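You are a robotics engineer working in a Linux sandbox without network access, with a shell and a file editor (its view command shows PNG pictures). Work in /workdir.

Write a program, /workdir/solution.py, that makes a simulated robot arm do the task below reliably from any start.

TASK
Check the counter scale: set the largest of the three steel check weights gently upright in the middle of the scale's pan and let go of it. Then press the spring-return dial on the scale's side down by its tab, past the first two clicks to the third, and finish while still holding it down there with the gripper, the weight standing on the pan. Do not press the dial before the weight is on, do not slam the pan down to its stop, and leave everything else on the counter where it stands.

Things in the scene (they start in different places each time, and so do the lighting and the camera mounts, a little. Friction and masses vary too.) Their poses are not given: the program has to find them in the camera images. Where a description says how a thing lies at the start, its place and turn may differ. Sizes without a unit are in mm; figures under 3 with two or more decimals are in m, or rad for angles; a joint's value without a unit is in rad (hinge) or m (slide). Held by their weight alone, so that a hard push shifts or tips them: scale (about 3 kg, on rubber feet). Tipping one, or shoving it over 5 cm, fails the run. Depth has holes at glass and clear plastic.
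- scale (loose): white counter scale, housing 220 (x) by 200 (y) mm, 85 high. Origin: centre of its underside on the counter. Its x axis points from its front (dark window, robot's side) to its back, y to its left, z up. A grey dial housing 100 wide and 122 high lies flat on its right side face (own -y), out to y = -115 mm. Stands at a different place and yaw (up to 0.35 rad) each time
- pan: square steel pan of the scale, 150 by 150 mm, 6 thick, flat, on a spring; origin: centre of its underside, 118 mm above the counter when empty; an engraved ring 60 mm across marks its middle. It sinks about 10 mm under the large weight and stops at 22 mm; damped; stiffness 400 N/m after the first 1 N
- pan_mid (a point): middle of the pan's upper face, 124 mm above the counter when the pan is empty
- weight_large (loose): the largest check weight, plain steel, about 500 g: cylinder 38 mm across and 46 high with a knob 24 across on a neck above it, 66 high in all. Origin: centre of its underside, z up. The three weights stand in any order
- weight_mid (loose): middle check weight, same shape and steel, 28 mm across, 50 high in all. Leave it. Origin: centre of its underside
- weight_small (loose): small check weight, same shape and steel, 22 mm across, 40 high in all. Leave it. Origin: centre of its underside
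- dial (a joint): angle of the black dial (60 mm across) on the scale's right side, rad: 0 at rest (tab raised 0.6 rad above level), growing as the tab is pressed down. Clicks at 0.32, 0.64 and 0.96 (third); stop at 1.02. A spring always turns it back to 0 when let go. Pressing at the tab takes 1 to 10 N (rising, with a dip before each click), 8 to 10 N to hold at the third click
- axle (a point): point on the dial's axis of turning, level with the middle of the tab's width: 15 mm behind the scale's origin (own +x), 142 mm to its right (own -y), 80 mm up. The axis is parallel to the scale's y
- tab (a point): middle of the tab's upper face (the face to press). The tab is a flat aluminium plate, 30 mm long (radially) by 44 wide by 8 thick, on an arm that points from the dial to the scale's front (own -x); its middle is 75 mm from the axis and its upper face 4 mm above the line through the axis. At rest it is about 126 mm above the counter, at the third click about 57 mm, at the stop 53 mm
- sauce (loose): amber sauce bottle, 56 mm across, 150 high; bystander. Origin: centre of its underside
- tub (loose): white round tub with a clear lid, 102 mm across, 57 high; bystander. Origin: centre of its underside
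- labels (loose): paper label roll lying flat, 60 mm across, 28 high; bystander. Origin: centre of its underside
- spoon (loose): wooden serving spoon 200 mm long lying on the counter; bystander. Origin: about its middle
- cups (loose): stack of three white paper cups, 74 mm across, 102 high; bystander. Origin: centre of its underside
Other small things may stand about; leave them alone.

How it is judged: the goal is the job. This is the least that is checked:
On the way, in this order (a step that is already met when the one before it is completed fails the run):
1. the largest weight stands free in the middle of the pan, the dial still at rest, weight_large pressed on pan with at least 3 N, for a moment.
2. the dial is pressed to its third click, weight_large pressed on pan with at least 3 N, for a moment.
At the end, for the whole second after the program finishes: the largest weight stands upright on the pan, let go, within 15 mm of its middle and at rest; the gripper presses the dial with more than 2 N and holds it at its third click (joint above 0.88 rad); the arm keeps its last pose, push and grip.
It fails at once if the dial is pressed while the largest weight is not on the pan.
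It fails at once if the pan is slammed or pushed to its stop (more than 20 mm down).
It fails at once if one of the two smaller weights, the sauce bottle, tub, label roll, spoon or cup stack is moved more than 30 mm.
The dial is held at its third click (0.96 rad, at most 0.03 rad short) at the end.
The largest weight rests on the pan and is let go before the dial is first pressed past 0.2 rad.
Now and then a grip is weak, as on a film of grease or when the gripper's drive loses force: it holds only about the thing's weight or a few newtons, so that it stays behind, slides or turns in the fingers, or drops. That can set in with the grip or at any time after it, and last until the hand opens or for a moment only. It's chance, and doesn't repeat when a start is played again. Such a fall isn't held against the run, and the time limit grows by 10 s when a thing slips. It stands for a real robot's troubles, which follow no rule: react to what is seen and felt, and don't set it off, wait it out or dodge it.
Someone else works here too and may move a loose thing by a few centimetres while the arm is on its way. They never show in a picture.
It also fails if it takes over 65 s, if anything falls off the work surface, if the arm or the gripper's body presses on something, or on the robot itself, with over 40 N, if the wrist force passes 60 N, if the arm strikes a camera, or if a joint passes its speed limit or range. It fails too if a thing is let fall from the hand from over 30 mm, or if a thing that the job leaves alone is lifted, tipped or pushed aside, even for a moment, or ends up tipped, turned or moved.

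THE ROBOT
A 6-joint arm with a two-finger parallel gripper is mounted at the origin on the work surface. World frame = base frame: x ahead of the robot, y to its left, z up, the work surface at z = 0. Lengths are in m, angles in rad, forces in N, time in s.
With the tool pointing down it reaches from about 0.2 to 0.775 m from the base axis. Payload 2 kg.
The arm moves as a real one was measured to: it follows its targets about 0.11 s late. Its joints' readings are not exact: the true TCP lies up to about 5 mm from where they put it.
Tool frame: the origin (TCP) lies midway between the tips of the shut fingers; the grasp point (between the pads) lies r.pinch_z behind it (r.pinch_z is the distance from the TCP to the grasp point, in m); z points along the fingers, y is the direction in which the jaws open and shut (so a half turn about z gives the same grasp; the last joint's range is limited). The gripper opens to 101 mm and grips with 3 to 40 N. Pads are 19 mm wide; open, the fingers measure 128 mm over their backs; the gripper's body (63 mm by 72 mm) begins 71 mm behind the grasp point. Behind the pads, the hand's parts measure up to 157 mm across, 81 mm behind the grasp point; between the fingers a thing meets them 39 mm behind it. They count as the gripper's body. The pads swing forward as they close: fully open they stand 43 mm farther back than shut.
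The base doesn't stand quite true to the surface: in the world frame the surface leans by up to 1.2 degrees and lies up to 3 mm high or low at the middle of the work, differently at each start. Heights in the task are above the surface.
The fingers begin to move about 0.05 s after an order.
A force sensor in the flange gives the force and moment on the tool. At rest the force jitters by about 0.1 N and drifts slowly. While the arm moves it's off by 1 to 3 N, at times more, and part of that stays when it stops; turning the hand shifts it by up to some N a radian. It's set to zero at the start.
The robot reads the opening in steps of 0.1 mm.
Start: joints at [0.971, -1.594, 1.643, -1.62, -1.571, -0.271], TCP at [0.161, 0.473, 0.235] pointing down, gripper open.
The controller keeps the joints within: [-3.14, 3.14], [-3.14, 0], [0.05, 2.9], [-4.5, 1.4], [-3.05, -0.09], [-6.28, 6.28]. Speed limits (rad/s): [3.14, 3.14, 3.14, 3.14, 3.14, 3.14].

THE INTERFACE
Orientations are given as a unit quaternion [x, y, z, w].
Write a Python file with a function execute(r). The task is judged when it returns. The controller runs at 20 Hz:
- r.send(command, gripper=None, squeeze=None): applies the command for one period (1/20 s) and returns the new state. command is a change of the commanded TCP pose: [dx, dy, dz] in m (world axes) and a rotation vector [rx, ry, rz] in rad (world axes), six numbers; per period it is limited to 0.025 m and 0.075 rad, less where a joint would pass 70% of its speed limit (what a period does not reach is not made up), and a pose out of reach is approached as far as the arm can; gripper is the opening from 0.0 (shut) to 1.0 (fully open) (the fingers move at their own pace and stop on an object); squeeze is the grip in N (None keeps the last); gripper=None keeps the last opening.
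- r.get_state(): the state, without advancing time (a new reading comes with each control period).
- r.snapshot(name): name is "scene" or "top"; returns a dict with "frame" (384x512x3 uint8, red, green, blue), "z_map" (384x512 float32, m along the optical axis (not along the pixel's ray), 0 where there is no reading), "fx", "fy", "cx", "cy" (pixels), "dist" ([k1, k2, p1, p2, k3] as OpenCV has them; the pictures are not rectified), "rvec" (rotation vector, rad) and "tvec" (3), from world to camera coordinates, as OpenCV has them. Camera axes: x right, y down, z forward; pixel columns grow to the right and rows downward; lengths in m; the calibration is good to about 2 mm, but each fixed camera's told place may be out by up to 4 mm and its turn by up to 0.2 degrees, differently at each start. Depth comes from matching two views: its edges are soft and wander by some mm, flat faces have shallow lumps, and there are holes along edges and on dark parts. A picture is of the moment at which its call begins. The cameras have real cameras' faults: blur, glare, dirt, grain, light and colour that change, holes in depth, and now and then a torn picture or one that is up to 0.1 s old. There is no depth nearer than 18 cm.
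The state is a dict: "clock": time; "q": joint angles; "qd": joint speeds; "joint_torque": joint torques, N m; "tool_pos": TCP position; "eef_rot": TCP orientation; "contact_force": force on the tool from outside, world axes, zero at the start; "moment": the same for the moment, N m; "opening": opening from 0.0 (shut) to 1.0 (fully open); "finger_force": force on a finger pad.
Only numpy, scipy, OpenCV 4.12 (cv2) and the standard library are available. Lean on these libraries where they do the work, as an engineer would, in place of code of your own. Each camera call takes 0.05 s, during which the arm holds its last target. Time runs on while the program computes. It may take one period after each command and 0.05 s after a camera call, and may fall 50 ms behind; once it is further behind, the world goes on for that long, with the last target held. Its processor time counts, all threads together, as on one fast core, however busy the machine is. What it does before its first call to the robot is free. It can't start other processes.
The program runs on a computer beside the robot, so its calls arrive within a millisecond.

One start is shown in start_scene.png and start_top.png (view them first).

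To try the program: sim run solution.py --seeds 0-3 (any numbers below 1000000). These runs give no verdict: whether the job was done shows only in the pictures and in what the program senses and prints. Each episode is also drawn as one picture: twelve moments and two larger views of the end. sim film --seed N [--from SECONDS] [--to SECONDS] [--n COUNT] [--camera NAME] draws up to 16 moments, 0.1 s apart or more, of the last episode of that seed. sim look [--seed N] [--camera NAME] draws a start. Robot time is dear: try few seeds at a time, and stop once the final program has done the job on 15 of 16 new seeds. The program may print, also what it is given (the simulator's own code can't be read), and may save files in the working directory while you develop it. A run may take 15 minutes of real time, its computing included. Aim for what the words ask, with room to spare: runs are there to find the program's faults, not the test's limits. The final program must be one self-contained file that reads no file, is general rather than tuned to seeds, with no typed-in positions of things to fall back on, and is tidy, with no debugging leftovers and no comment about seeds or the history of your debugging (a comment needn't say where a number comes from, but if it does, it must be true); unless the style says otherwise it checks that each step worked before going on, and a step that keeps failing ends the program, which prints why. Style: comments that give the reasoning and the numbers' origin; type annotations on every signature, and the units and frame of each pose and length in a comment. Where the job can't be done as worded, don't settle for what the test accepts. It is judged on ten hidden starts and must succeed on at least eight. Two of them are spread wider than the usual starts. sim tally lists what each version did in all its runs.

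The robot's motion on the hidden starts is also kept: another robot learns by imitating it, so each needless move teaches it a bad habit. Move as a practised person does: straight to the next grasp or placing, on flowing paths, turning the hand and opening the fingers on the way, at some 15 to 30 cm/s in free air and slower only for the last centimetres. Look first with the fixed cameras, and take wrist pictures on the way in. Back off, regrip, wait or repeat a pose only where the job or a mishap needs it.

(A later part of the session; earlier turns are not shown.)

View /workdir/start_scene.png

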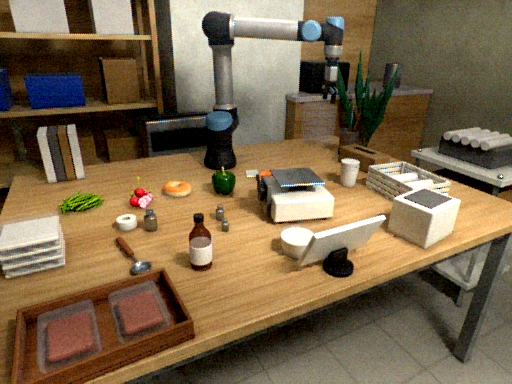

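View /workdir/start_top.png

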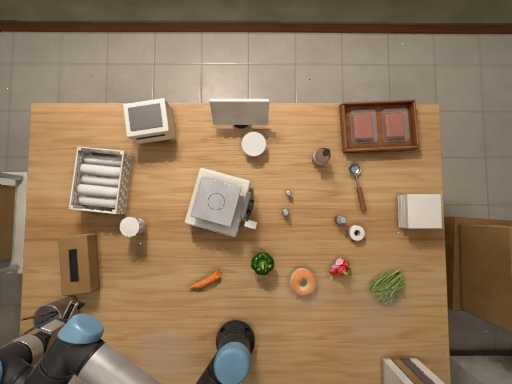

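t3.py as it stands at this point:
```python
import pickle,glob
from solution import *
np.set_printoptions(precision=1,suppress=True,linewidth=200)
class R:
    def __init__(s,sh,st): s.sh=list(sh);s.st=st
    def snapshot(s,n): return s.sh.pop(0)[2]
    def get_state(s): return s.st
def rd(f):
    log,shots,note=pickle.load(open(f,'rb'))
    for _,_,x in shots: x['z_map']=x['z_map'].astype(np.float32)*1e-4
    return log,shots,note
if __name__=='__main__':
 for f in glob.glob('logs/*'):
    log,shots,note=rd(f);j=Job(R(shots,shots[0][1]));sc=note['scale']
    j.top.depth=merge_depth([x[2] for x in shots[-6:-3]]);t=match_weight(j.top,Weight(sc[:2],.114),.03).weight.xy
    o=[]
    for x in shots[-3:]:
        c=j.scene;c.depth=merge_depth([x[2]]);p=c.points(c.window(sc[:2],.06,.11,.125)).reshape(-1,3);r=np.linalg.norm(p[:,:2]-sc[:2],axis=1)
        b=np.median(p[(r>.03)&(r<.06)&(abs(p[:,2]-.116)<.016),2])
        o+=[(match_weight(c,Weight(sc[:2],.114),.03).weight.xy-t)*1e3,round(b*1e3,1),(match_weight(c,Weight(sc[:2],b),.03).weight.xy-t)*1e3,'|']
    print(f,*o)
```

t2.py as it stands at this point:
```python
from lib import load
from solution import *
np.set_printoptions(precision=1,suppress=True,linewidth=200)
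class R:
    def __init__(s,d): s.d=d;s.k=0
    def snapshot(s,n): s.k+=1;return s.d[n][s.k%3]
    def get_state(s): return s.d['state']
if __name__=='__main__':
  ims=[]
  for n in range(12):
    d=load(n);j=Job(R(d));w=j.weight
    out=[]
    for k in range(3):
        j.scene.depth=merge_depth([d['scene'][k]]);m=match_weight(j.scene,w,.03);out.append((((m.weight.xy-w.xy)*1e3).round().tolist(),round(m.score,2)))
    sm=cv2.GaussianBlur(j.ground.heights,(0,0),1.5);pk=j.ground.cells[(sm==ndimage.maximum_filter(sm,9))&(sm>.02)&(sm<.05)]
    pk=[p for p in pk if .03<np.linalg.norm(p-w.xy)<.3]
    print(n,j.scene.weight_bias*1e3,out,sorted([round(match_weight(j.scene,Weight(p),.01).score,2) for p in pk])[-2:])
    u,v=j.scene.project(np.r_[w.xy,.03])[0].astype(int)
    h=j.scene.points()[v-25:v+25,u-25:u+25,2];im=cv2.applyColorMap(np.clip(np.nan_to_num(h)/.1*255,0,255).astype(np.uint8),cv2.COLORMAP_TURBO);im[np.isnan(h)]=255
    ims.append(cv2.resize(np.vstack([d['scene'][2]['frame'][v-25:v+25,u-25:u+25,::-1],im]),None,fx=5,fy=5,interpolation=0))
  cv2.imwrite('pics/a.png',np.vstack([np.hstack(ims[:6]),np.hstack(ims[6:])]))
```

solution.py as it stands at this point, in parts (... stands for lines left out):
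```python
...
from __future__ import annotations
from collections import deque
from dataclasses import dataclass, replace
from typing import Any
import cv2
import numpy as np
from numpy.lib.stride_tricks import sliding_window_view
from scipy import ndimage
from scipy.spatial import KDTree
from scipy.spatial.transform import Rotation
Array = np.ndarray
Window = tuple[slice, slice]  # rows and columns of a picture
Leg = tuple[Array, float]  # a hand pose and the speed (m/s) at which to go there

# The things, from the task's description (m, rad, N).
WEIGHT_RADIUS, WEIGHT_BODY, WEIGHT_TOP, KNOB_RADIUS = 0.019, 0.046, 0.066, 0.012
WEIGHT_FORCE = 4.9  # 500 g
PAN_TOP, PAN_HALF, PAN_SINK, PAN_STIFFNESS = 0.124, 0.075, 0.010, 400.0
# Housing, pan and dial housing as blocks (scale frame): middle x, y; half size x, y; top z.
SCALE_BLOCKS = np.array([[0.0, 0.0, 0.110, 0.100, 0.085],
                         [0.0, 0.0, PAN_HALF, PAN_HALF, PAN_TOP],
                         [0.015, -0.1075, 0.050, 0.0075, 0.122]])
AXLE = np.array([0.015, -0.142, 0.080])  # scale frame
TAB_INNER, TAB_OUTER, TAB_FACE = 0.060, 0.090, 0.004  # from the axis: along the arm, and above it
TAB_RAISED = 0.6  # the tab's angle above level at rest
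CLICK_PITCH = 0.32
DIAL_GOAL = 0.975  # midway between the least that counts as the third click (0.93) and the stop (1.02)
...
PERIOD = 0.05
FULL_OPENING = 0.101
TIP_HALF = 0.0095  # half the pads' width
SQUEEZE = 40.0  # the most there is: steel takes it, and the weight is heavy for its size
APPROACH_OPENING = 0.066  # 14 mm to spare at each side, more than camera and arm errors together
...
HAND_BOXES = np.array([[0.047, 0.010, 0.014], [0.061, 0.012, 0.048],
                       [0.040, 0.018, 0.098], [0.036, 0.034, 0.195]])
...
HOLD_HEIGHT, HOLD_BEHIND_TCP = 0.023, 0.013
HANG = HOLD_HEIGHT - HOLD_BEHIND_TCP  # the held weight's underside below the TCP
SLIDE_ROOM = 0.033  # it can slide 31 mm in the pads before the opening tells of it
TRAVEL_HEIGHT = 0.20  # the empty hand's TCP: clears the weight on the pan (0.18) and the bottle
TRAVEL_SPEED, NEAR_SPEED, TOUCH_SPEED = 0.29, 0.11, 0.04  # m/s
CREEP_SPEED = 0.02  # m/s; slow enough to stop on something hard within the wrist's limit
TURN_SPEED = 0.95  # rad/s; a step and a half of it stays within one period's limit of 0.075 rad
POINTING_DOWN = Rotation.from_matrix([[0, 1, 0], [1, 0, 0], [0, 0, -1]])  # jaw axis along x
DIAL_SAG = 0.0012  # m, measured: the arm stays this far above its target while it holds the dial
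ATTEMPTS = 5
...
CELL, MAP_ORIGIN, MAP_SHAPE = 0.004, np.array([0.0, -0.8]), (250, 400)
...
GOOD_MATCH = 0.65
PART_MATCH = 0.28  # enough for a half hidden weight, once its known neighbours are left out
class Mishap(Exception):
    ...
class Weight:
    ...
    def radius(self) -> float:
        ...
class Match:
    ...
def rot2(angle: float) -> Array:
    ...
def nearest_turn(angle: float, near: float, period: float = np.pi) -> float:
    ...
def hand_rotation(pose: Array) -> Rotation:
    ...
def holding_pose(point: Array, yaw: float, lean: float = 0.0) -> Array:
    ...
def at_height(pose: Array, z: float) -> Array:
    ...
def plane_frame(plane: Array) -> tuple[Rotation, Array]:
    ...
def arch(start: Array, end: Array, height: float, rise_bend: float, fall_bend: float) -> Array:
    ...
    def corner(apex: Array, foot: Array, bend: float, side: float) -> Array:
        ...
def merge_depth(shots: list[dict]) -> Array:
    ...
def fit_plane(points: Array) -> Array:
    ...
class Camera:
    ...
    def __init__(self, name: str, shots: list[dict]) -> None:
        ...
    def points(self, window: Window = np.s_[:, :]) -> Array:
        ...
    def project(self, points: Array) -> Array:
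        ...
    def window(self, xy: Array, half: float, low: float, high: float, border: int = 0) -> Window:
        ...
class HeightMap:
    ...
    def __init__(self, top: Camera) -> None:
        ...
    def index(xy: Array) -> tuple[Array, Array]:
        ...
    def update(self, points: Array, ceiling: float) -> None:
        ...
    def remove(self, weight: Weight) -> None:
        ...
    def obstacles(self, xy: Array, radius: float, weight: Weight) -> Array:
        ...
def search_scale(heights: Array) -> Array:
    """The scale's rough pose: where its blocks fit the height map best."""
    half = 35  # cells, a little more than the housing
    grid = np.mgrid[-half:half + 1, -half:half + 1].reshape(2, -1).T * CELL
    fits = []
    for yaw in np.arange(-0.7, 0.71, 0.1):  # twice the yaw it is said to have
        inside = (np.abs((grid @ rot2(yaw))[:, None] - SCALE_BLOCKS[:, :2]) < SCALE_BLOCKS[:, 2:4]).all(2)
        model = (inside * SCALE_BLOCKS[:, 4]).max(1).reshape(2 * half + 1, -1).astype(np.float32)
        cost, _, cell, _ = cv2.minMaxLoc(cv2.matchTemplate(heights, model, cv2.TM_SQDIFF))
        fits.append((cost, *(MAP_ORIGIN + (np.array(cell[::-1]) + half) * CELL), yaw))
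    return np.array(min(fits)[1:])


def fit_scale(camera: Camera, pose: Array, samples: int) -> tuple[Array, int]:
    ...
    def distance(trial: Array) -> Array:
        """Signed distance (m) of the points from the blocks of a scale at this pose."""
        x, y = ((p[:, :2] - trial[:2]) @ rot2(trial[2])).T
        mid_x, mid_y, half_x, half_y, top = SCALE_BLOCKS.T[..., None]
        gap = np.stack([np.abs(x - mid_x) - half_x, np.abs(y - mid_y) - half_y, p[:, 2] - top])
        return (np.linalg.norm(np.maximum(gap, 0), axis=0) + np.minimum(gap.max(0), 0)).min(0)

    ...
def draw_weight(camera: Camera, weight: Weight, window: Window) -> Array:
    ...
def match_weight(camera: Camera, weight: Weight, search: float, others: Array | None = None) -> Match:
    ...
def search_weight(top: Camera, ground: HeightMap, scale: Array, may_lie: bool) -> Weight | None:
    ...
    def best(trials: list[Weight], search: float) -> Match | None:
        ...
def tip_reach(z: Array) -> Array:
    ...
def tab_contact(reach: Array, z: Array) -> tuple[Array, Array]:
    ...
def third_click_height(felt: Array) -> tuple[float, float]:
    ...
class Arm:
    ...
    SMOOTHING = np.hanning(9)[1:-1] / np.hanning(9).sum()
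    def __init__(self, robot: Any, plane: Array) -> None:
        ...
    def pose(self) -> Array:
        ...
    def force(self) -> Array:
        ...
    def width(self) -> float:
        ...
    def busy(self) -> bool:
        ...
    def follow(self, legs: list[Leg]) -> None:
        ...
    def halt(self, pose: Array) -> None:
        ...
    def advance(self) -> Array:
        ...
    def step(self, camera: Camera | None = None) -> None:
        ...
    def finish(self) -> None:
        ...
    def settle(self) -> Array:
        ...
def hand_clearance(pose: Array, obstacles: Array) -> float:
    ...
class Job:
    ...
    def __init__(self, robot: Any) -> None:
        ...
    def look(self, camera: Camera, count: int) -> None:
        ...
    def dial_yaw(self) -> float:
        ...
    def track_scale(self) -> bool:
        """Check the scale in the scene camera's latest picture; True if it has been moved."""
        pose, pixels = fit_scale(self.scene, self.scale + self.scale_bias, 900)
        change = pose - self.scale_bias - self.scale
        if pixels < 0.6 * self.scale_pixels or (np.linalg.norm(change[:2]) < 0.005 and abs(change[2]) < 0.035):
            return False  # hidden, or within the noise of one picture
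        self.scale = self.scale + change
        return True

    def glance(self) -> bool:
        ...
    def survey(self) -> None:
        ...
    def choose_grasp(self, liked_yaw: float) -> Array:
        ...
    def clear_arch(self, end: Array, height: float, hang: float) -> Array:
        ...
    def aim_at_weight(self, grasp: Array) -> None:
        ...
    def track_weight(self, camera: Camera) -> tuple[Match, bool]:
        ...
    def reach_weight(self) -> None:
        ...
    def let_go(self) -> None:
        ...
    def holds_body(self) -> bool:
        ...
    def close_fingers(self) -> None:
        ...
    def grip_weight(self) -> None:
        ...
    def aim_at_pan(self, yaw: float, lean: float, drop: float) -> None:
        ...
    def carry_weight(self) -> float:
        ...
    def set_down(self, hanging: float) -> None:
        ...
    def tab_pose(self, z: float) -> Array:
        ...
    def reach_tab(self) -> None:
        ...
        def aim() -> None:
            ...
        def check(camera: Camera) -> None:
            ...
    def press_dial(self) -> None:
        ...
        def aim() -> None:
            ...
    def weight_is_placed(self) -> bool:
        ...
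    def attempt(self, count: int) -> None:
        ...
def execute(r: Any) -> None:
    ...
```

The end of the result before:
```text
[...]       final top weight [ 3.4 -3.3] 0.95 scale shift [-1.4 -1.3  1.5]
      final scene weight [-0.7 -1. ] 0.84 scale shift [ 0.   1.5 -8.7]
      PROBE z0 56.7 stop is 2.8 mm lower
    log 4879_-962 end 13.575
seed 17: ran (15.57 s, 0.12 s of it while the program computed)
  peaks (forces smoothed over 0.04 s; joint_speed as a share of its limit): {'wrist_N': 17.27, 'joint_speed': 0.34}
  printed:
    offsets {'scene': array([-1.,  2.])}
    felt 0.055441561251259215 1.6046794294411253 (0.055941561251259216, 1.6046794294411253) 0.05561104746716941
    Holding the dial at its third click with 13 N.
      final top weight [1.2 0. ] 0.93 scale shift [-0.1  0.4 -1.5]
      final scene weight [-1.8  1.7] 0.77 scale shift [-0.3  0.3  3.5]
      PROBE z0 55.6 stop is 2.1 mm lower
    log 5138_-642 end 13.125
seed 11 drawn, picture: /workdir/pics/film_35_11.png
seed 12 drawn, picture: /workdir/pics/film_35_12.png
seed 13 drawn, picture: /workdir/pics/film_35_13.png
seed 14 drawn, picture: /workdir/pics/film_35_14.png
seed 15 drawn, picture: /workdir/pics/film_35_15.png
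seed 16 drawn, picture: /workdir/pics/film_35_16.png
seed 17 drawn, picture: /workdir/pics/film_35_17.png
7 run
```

```bash
cd /workdir; cat > t4.py <<'E'
from t3 import *
import time
rng=np.random.default_rng(0)
for f in sorted(glob.glob('logs/*')):
    log,shots,note=rd(f);j=Job(R(shots,shots[0][1]));sc=j.scale.copy();o=[];mv=[];fl=0;T=0
    for n,st,x in shots[7:-6]:
        if n!='scene' or st['tool_pos'][2]<.1:continue
        j.scene.depth=merge_depth([x]);p,c=fit_scale(j.scene,sc+j.scale_bias,900);d=p-j.scale_bias-sc
        o.append([np.linalg.norm(d[:2])*1e3,abs(d[2])*1e3,c/j.scale_pixels*100])
        j.scale=sc.copy();fl+=j.track_scale()
        a=rng.uniform(0,7);j.scale=sc+[.035*np.cos(a),.035*np.sin(a),rng.uniform(-.15,.15)];t=time.process_time();j.track_scale();T=max(T,time.process_time()-t);mv.append(np.linalg.norm((j.scale-sc)[:2])*1e3)
    o=np.array(o);print(f,j.scale_bias*1e3,o.max(0),o[:,2].min().round(),fl,np.array(mv),round(T*1e3))
E
OMP_NUM_THREADS=1 python3 t4.py
```

View /workdir/pics/film_35_14.png

```text
logs/4793_-857.pkl [ 0.   0.  -8.4] [ 1.8 19.2 97. ] 71.0 0 [13.   1.7  1.4 12.8  9.8 10.4  1.4 12.9  1.7  1.1  0.3 13. ] 10
logs/4796_-703.pkl [0.  0.  5.5] [ 2.3 15.1 97.7] 76.0 0 [11.6  0.1  8.  12.2  1.3 10.3  0.2  1.1 12.2 10.7  0.4  1.   2.3 12.   1.8] 10
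logs/4879_-962.pkl [ 0.   0.  -3.5] [ 1.6 10.5 96.9] 73.0 0 [ 0.5  0.5  1.2 13.3  0.5  0.8  1.6  0.9 13.2] 9
logs/4951_-641.pkl [ 0.   0.  -4.9] [ 1.5 14.3 97. ] 72.0 0 [ 0.6 11.8 12.8  0.5 12.3 12.9  0.8 12.8] 11
logs/5040_-799.pkl [ 0.   0.  17.2] [ 8.  63.8 99.1] 74.0 2 [ 1.8 14.3 11.  11.9  8.5 15.5 11.  35. ] 11
logs/5054_-636.pkl [  0.    0.  -10.3] [ 1.   8.7 99. ] 77.0 0 [ 0.8  0.9  0.6 14.9 12.8 12.7  0.4 11. ] 12
logs/5090_-798.pkl [ 0.   0.  -7.2] [ 0.9 18.1 99. ] 75.0 0 [ 1.2  0.7  0.7  0.5  0.7 13.5 11.8  1.   1.6  0.3 14.2] 9
logs/5138_-642.pkl [0.  0.  0.7] [ 1.   9.3 94. ] 76.0 0 [9.9 0.3 5.7 0.8 0.4 0.3] 10
```

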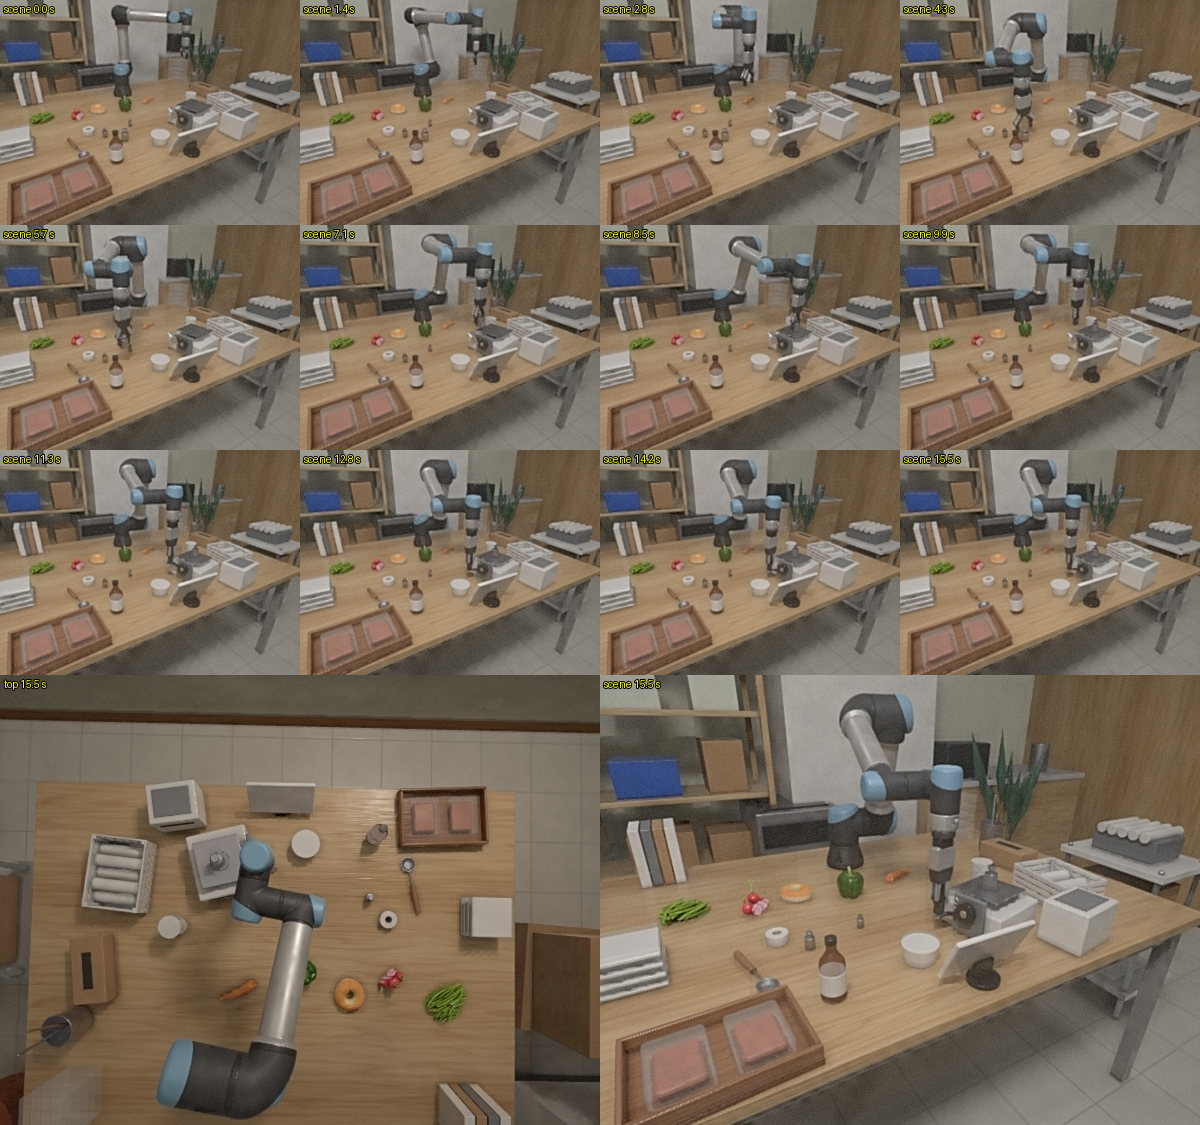

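```bash
cd /workdir; cat > t5.py <<'E'
from t2 import *
im=np.zeros((3,500,700),np.float32)
for n in range(12):
    j=Job(R(load(n)))
    for c in (j.scene,):
        p=c.points().reshape(-1,3);p=p[np.isfinite(p[:,0])];l=np.c_[(p[:,:2]-j.scale[:2])@rot2(j.scale[2]),p[:,2]]*1e3
        l=l[(abs(l[:,0])<130)&(l[:,1]<-60)&(l[:,1]>-180)&(l[:,2]>8)&(l[:,2]<150)]
        np.add.at(im[0],((-l[:,1]-50).astype(int)*3,((l[:,0]+135)*2.5).astype(int)),1)
        m=abs(l[:,0]-15)<22;np.add.at(im[1],(((155-l[m,2])*3).astype(int),((-l[m,1]-50)*3).astype(int)),1)
        m=l[:,1]<-122;np.add.at(im[2],(((155-l[m,2])*3).astype(int),((l[m,0]+135)*2.5).astype(int)),1)
        m=(np.hypot(l[:,0]-15,l[:,2]-80)<22);print(np.percentile(l[m,1],[10,50,90]))
cv2.imwrite('pics/a.png',np.hstack([np.clip(cv2.GaussianBlur(i,(0,0),1.5)*1500,0,255) for i in im]))
E
python3 t5.py
```

View /workdir/pics/a.png

```text
[-131.3  -80.2  -63.3]
[-132.3 -130.4 -128.5]
[-131.9  -83.6  -65.2]
[-133.  -131.7 -129.1]
[-133.3 -131.1  -64. ]
[-132.9  -79.4  -62.5]
[-133.4 -131.9  -67.8]
[-133.7 -131.8  -65.5]
[-136.  -133.8 -131.3]
[-133.4 -131.6 -130.1]
[-130.2 -126.6  -65.1]
[-135.8  -82.3  -65.1]
[ WARN:0@4.692] global loadsave.cpp:1063 imwrite_ Unsupported depth image for selected encoder is fallbacked to CV_8U.
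```

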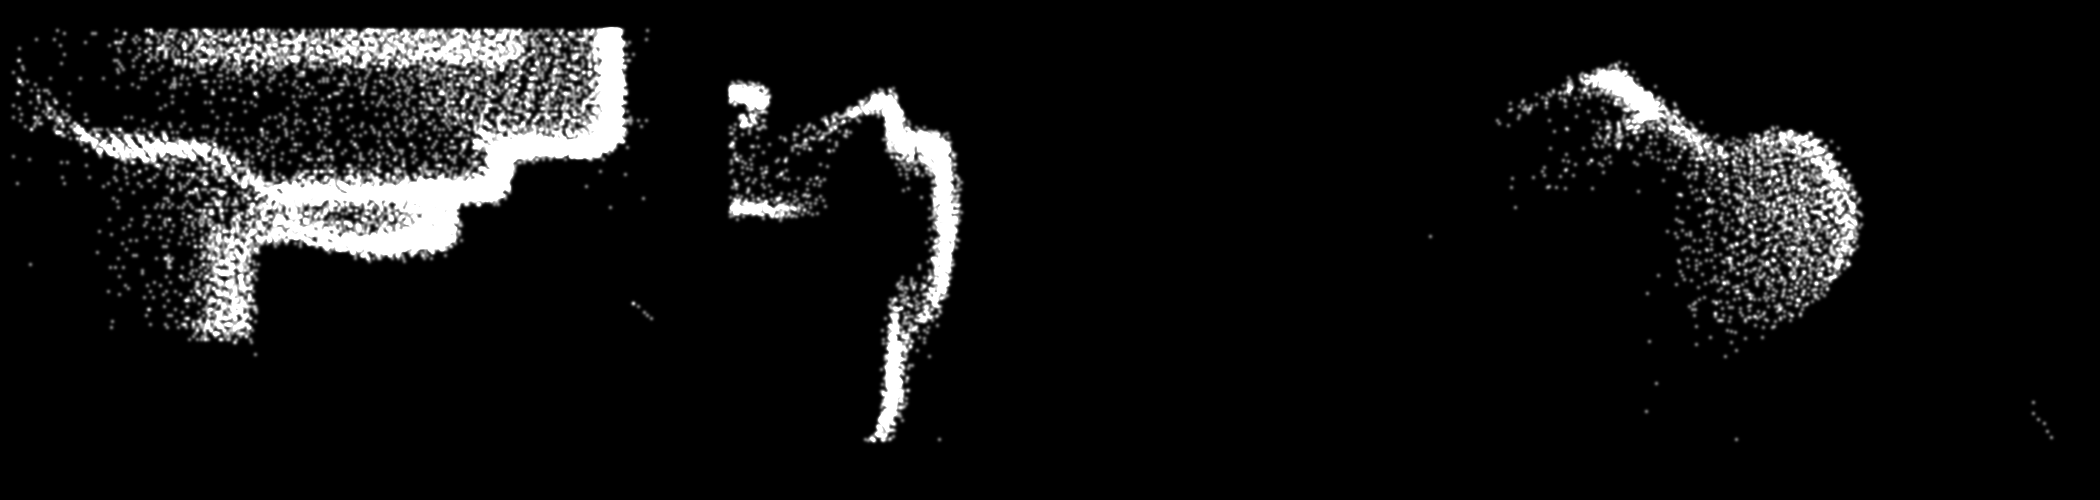

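```bash
cd /workdir; python3 - <<'E'
s=open('solution.py').read()
def rep(a,b):
    global s
    assert s.count(a)==1,(s.count(a),a)
    s=s.replace(a,b)
i=s.index("# Housing, pan and dial");j=s.index("AXLE =")
s=s[:i]+'''# The scale as blocks (scale frame): middle x, y; half size x, y; bottom and top z.
SCALE_BLOCKS = np.array([
    [0.0, 0.0, 0.110, 0.100, 0.0, 0.085],  # housing
    [0.0, 0.0, PAN_HALF, PAN_HALF, 0.095, PAN_TOP],  # pan, thickened to take in its soft edges
    [0.015, -0.1075, 0.050, 0.0075, 0.0, 0.122],  # dial housing
    [0.015, -0.121, 0.026, 0.011, 0.054, 0.106],  # dial; how far it stands out was measured in depth
    [-0.046, -0.142, 0.011, 0.022, 0.116, 0.130]])  # tab at rest
'''+s[j:]
rep("SCALE_BLOCKS[:, 4]","SCALE_BLOCKS[:, 5]")
rep("half_y, top = SCALE","half_y, bottom, top = SCALE")
rep("p[:, 2] - top])","np.maximum(p[:, 2] - top, bottom - p[:, 2])])")
open('solution.py','w').write(s)
E
OMP_NUM_THREADS=1 python3 t4.py; sed -i 's/PAN_HALF, 0.095, PAN_TOP/PAN_HALF, 0.108, PAN_TOP/' solution.py;  OMP_NUM_THREADS=1 python3 t4.py
```

```text
logs/4793_-857.pkl [ 0.   0.  -6.2] [ 1.9 15.1 94.7] 70.0 0 [11.2  0.6  1.6  2.9  0.4  0.6  0.1  1.4  0.8  1.9  0.3 11.5] 13
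logs/4796_-703.pkl [0.  0.  7.3] [ 1.7 13.7 97. ] 76.0 0 [ 8.6  1.1  4.  10.1  0.3  7.4  0.3  0.7 12.6  5.6  0.5  0.6  0.7  0.8  0.8] 15
logs/4879_-962.pkl [ 0.  0. -4.] [ 1.3 11.3 96.8] 74.0 0 [0.8 0.3 0.6 1.  0.6 0.1 0.2 1.6 6.8] 12
logs/4951_-641.pkl [ 0.   0.  -7.6] [ 1.5 16.5 96.9] 75.0 0 [ 0.6  0.3  1.4  0.3  1.6  0.7  0.8 11.7] 13
logs/5040_-799.pkl [0.  0.  8.5] [ 1.4  9.5 97.1] 72.0 0 [ 1.4  6.5  1.8  5.3  2.2 25.6  1.2 35. ] 13
logs/5054_-636.pkl [  0.    0.  -10.7] [ 1.1  8.  97.8] 76.0 0 [ 1.   0.7  0.5 10.   7.2  4.9  0.4  0.5] 15
logs/5090_-798.pkl [  0.    0.  -11.6] [ 0.7 17.8 99.1] 74.0 0 [ 0.6  0.7  0.5 23.6  0.4  2.9  0.7  0.6  0.5  0.3  1.8] 16
logs/5138_-642.pkl [0.  0.  0.3] [ 1.1  9.6 92.3] 74.0 0 [0.6 0.3 0.3 1.1 0.3 0.2] 13
logs/4793_-857.pkl [ 0.   0.  -5.5] [ 1.6 13.6 94.7] 78.0 0 [10.6  0.8  1.6  0.3  0.4  0.5  0.1  0.9  0.9  1.8  0.3  8.5] 10
logs/4796_-703.pkl [0.  0.  7.6] [ 1.7 13.5 96.6] 80.0 0 [ 7.3  0.9  3.7  5.   0.5  3.6  0.6  0.5 12.6  3.4  0.3  0.7  0.7  0.3  0.6] 15
logs/4879_-962.pkl [ 0.   0.  -3.8] [ 1.3 11.3 96.6] 85.0 0 [0.8 0.4 0.5 1.  0.6 0.1 0.6 1.1 3.2] 16
logs/4951_-641.pkl [ 0.  0. -9.] [ 1.1 15.8 96.8] 83.0 0 [0.6 0.3 1.1 0.1 1.5 0.6 0.7 6.6] 13
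logs/5040_-799.pkl [0.  0.  8.6] [ 1.7 16.8 97.4] 83.0 0 [ 1.5  6.5  1.5  5.1  2.2 30.5  1.5 12.3] 16
logs/5054_-636.pkl [  0.    0.  -12.5] [ 1.1  7.9 98. ] 84.0 0 [ 1.   0.7  0.5 10.1  6.9  3.7  0.4  0.7] 17
logs/5090_-798.pkl [  0.    0.  -10.6] [ 1.1 19.  99.3] 79.0 0 [ 0.4  0.6  0.2 18.1  0.3  1.7  0.4  0.7  0.5  0.4  0.8] 17
logs/5138_-642.pkl [ 0.   0.  -0.2] [ 1.1  8.8 92.4] 81.0 0 [0.6 0.4 0.4 1.1 0.2 0.2] 14
```

```bash
cd /workdir; python3 - <<'E'
s=open('solution.py').read()
def rep(a,b):
    global s
    assert s.count(a)==1,(s.count(a),a)
    s=s.replace(a,b)
rep("""        self.scale = self.scale + change
""","""        self.scale = fit_scale(self.scene, pose, 900)[0] - self.scale_bias  # a long way takes a second fit
""")
open('solution.py','w').write(s)
E
cat > f_tip.py <<'E'

_att=Job.attempt
def _a(self,count):
    if count==0:
        arm=self.arm;w=self.weight;obs=self.ground.obstacles(w.xy,.3,w)
        rng=np.random.default_rng(int(self.top.origin[0]*1e5));ang=rng.uniform(0,6.28,40)
        room=[min(np.linalg.norm(obs[:,:2]-(w.xy+k*rot2(a)[:,0]),axis=1).min() for k in(-.06,.05,.09)) for a in ang]
        a=ang[np.argmax(np.minimum(room,.055))];d=rot2(a)[:,0];yaw=nearest_turn(a+np.pi/2,arm.lead[3]);arm.opening=0
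        p=np.r_[w.xy-.045*d,.056,yaw,0,0]
        arm.follow([(q,.29) for q in arch(arm.lead,p,.2,.05,.05)]+[(np.r_[w.xy+.02*d,.056,yaw,0,0],.08)]);arm.finish()
        print('pushed towards',a);raise Mishap('TEST tipped')
    _att(self,count)
Job.attempt=_a
_sv=Job.survey
def _s(self):
    t=self.robot.get_state()['clock'];_sv(self);print('survey',t,self.robot.get_state()['clock'],self.weight)
Job.survey=_s
E
cat solution.py f_tip.py wrap.py > dev.py; sim run dev.py --seeds 4-6
```

```text
seed 4: ran (18.42 s, 0.12 s of it while the program computed)
  peaks (forces smoothed over 0.04 s; joint_speed as a share of its limit): {'wrist_N': 17.31, 'joint_speed': 0.34}
  printed:
    pushed towards 3.7025065131146566
    At 4.8 s: TEST tipped.
       track 5.28 scene [-37. -25.] 0.84 True True [-17. -11.  93.]
    offsets {'scene': array([ 1., -2.])}
    felt 0.053228637821661075 2.043431204781189 (0.053228637821661075, 2.043431204781189) 0.05354269065443605
    Holding the dial at its third click with 13 N.
      final top weight [ 0.1 -3.9] 0.93 scale shift [-0.4  2.   2.6]
      final scene weight [ 0.1 -2. ] 0.86 scale shift [-0.2 -1.1  9.7]
      PROBE z0 53.5 stop is 3.3 mm lower
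    log 4746_-880 end 15.725
seed 5: ran (16.08 s, 0.13 s of it while the program computed)
  peaks (forces smoothed over 0.04 s; joint_speed as a share of its limit): {'wrist_N': 17.81, 'joint_speed': 0.25}
  printed:
    pushed towards 6.053344310774091
    At 4.3 s: TEST tipped.
       track 4.83 scene [ 41. -10.] 0.89 True True [20. -5. 93.]
    offsets {'scene': array([-3.,  1.])}
    felt 0.053728637821661075 1.7485409811590715 (0.053728637821661075, 1.7485409811590715) 0.05394101302191126
    Holding the dial at its third click with 12 N.
      final top weight [-0.5 -0.9] 0.95 scale shift [  1.1   1.4 -10.4]
      final scene weight [-1.4  0.3] 0.82 scale shift [-0.3 -0.4 -1.6]
      PROBE z0 53.9 stop is 2.2 mm lower
    log 4831_-630 end 13.6333
seed 6: ran (16.97 s, 0.12 s of it while the program computed)
  peaks (forces smoothed over 0.04 s; joint_speed as a share of its limit): {'wrist_N': 18.79, 'joint_speed': 0.31}
  printed:
    pushed towards 3.3802456479494203
    At 4.6 s: TEST tipped.
       track 5.07 scene [-42.  -4.] 0.84 True True [-19.  -5.  93.]
    offsets {'scene': array([-4., -3.]), 'top': array([-2., -1.])}
    felt 0.054228637821661076 1.2751102426459278 (0.054228637821661076, 1.2751102426459278) 0.05420696907024435
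    Holding the dial at its third click with 12 N.
      final top weight [-1.7 -1.4] 0.88 scale shift [-1.8  0.7 17.3]
      final scene weight [-3.3 -2.4] 0.76 scale shift [-0.1 -0.1  3.1]
      PROBE z0 54.2 stop is 3.4 mm lower
    log 5142_-933 end 14.2667
seed 4 drawn, picture: /workdir/pics/film_38_4.png
seed 5 drawn, picture: /workdir/pics/film_38_5.png
seed 6 drawn, picture: /workdir/pics/film_38_6.png
3 run
```

```bash
cd /workdir; cat > f_tip.py <<'E'

_att=Job.attempt
def _a(self,count):
    if count==0:
        arm=self.arm;self.reach_weight();self.grip_weight();w=self.weight;g=arm.lead
        obs=self.ground.obstacles(w.xy,.3,w);obs=np.vstack([obs*[1,1,k] for k in(1,.7,.4)])
        rng=np.random.default_rng(int(self.top.origin[0]*1e5))
        opts=[holding_pose(np.r_[w.xy,.032],g[3]+rng.uniform(-1.5,1.5),rng.choice([-.9,.9])) for _ in range(30)]
        p=opts[np.argmax([min(hand_clearance(o,obs),.03) for o in opts])]
        arm.follow([(at_height(g,.2),.25),(at_height(p,.2),.25),(at_height(p,p[2]+.03),.25),(p,.05)]);arm.finish();self.let_go();arm.settle()
        arm.follow([(at_height(p,.15),.2)]);arm.finish();self.weight=None
        raise Mishap('TEST tipped')
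    _att(self,count)
Job.attempt=_a
_sv=Job.survey
def _s(self):
    t=self.robot.get_state()['clock'];_sv(self);print('survey',t,self.robot.get_state()['clock'],self.weight)
Job.survey=_s
E
cat solution.py f_tip.py wrap.py > dev.py; sim run dev.py --seeds 5-7
```

```text
seed 5: ran (26.85 s, 0.35 s of it while the program computed)
  peaks (forces smoothed over 0.04 s; joint_speed as a share of its limit): {'wrist_N': 18.16, 'joint_speed': 0.41}
  printed:
    At 9.7 s: TEST tipped.
    survey 9.6833 12.2 Weight(xy=array([ 0.52885832, -0.13053599]), base=0.0, heading=np.float64(4.1887902047863905))
    offsets {'scene': array([ 0., -1.]), 'top': array([ 4., -4.])}
    felt 0.054728637821661076 1.1270920401394235 (0.054728637821661076, 1.1270920401394235) 0.0547630642471614
    Holding the dial at its third click with 10 N.
      final top weight [ 2.  -3.5] 0.92 scale shift [ 0.4  2.1 -7.5]
      final scene weight [ 1.4 -1.9] 0.83 scale shift [-0.9  0.5 11.3]
      PROBE z0 54.8 stop is 3.5 mm lower
    log 4831_-630 end 24.1
seed 6: ran (26.23 s, 0.28 s of it while the program computed)
  peaks (forces smoothed over 0.04 s; joint_speed as a share of its limit): {'wrist_N': 18.29, 'joint_speed': 0.36}
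  printed:
    At 9.7 s: TEST tipped.
    survey 9.7167 12.5833 Weight(xy=array([ 0.55717374, -0.1316894 ]), base=0.0, heading=np.float64(1.0471975511965976))
    offsets {'top': array([2., 2.]), 'scene': array([ 1., -1.])}
    felt 0.05294156125125922 1.544804968231272 (0.05344156125125922, 1.544804968231272) 0.05300287327393162
    Holding the dial at its third click with 14 N.
      final top weight [2.  1.6] 0.9 scale shift [-2.1 -1.1  3.5]
      final scene weight [0.7 0.3] 0.83 scale shift [-0.3 -0.3  5.8]
      PROBE z0 53.0 stop is 1.9 mm lower
    log 5142_-933 end 23.8333
seed 7: ran (28.05 s, 0.35 s of it while the program computed)
  peaks (forces smoothed over 0.04 s; joint_speed as a share of its limit): {'wrist_N': 17.75, 'joint_speed': 0.46}
  printed:
    At 10.1 s: TEST tipped.
    survey 10.075 13.25 Weight(xy=array([ 0.4264009 , -0.33510314]), base=0.0, heading=np.float64(4.95238898038469))
    offsets {'scene': array([ 3., -1.]), 'top': array([ 1., -3.])}
    felt 0.056441561251259216 1.8144919112970155 (0.056441561251259216, 1.8144919112970155) 0.056326341737877504
    Holding the dial at its third click with 12 N.
      final top weight [ 1.  -2.2] 0.92 scale shift [ 0.2  0.2 -2.9]
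      final scene weight [ 0.7 -1.7] 0.81 scale shift [-0.   0.1 -9.4]
      PROBE z0 56.3 stop is 3.4 mm lower
    log 4743_-824 end 25.35
seed 5 drawn, picture: /workdir/pics/film_41_5.png
seed 6 drawn, picture: /workdir/pics/film_41_6.png
seed 7 drawn, picture: /workdir/pics/film_41_7.png
3 run
```

View /workdir/pics/film_41_7.png

```bash
cd /workdir; cat > f_knob.py <<'E'

_step=Arm.step
_S={'n':0}
def _st(self,camera=None):
    if _S['n']==0 and self.width<.04 and self.opening==0 and self.route and self.pose[2]>0.0105: _S['n']=1
    if 1<=_S['n']<=4:
        _S['n']+=1; self.opening=.0395 if _S['n']<=4 else 0.0
    _step(self,camera)
Arm.step=_st
_ap=Job.aim_at_pan
def _p(self,y,l,d): print('aim pan',self.arm.state['clock'],d,self.arm.width);_ap(self,y,l,d)
Job.aim_at_pan=_p
E
cat solution.py f_knob.py wrap.py > dev.py; sim run dev.py --seeds 7
cat > f_blind.py <<'E'

_tw=Job.track_weight
_B=[True]
def _t(self,camera):
    if _B[0] and self.arm.state['clock']<6: return Match(self.weight,0.0,False),False
    return _tw(self,camera)
Job.track_weight=_t
E
cat solution.py f_blind.py wrap.py > dev.py; sim run dev.py --seeds 3
cat > f_drop.py <<'E'

_step=Arm.step
_S={'n':0}
def _st(self,camera=None):
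    global SQUEEZE
    if _S['n']==0 and .03<self.width<.04 and self.opening==0 and self.pose[2]>0.16: _S['n']=1
    if 1<=_S['n']<=30:
        _S['n']+=1; SQUEEZE=3.0 if _S['n']<=30 else 40.0
    _step(self,camera)
Arm.step=_st
E
cat solution.py f_drop.py wrap.py > dev.py; sim run dev.py --seeds 7
```

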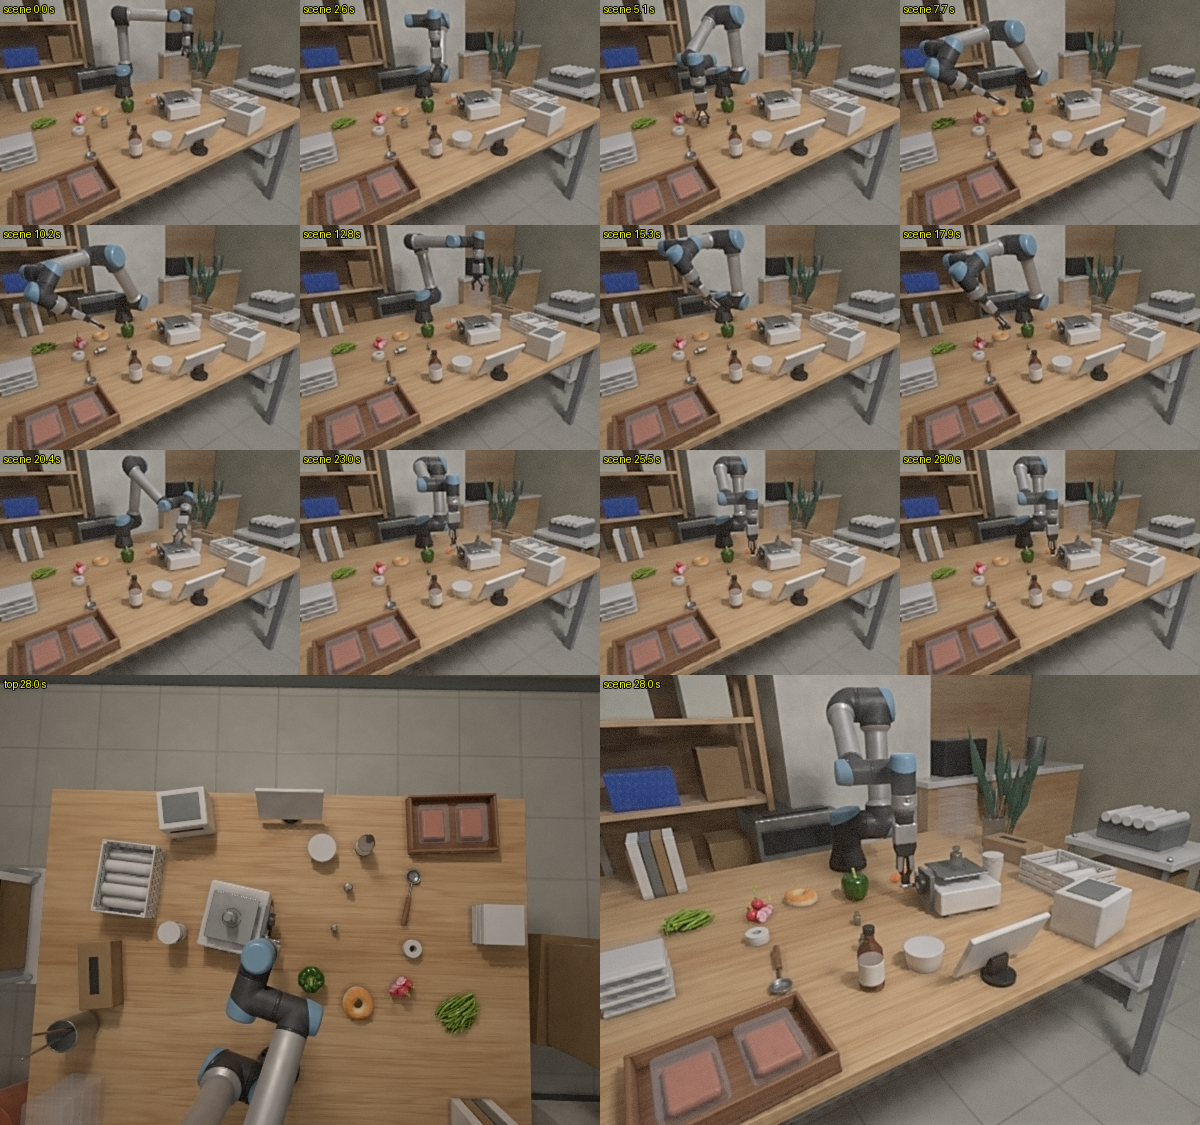

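```text
seed 7: ran (17.67 s, 0.12 s of it while the program computed)
  peaks (forces smoothed over 0.04 s; joint_speed as a share of its limit): {'wrist_N': 17.86, 'joint_speed': 0.33}
  printed:
    aim pan 4.9167 0.0 0.03667261904761905
    At 5.7 s: the weight slipped out of the fingers.
    aim pan 7.3167 0.0 0.03667261904761905
    offsets {'scene': array([-3.,  2.]), 'top': array([-1.,  0.])}
    felt 0.055441561251259215 1.9666579313938823 (0.055441561251259215, 1.9666579313938823) 0.055384970050162935
    Holding the dial at its third click with 13 N.
      final top weight [-1.8 -1. ] 0.91 scale shift [-0.9  0.7  2.7]
      final scene weight [-1.7 -0.2] 0.82 scale shift [-0.5  0.3 -3.1]
      PROBE z0 55.4 stop is 2.4 mm lower
    log 4743_-824 end 15.1667
seed 7 drawn, picture: /workdir/pics/film_42_7.png
1 run
seed 3: ran (23.04 s, 0.19 s of it while the program computed)
  peaks (forces smoothed over 0.04 s; joint_speed as a share of its limit): {'wrist_N': 19.3, 'joint_speed': 0.5}; upsets: ['weight_large was moved 25 mm at 3.0 s']
  printed:
    At 5.2 s: a finger landed on something.
    offsets {'scene': array([-3.,  1.]), 'top': array([-1.,  1.])}
    felt 0.054728637821661076 1.6082673550853936 (0.05522863782166107, 1.6082673550853936) 0.05493002183345799
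    Holding the dial at its third click with 12 N.
      final top weight [-1.2 -1.5] 0.89 scale shift [ 1.4  0.8 13.6]
      final scene weight [-1.9 -0.8] 0.84 scale shift [ 0.8 -1.6 12. ]
      PROBE z0 54.9 stop is 3.3 mm lower
    log 4970_-757 end 20.3417
seed 3 drawn, picture: /workdir/pics/film_43_3.png
1 run
seed 7: ran (15.35 s, 0.1 s of it while the program computed)
  peaks (forces smoothed over 0.04 s; joint_speed as a share of its limit): {'wrist_N': 17.79, 'joint_speed': 0.33}
  printed:
    offsets {'scene': array([ 2., -2.]), 'top': array([-0., -3.])}
    felt 0.055441561251259215 1.5024916384964093 (0.055441561251259215, 1.5024916384964093) 0.05537286501648341
    Holding the dial at its third click with 14 N.
      final top weight [-1.  -1.2] 0.93 scale shift [-1.8 -0.9 14.9]
      final scene weight [ 0.7 -1.2] 0.82 scale shift [-0.3  0.2 -2.1]
      PROBE z0 55.4 stop is 2.4 mm lower
    log 4743_-824 end 12.85
seed 7 drawn, picture: /workdir/pics/film_44_7.png
1 run
```

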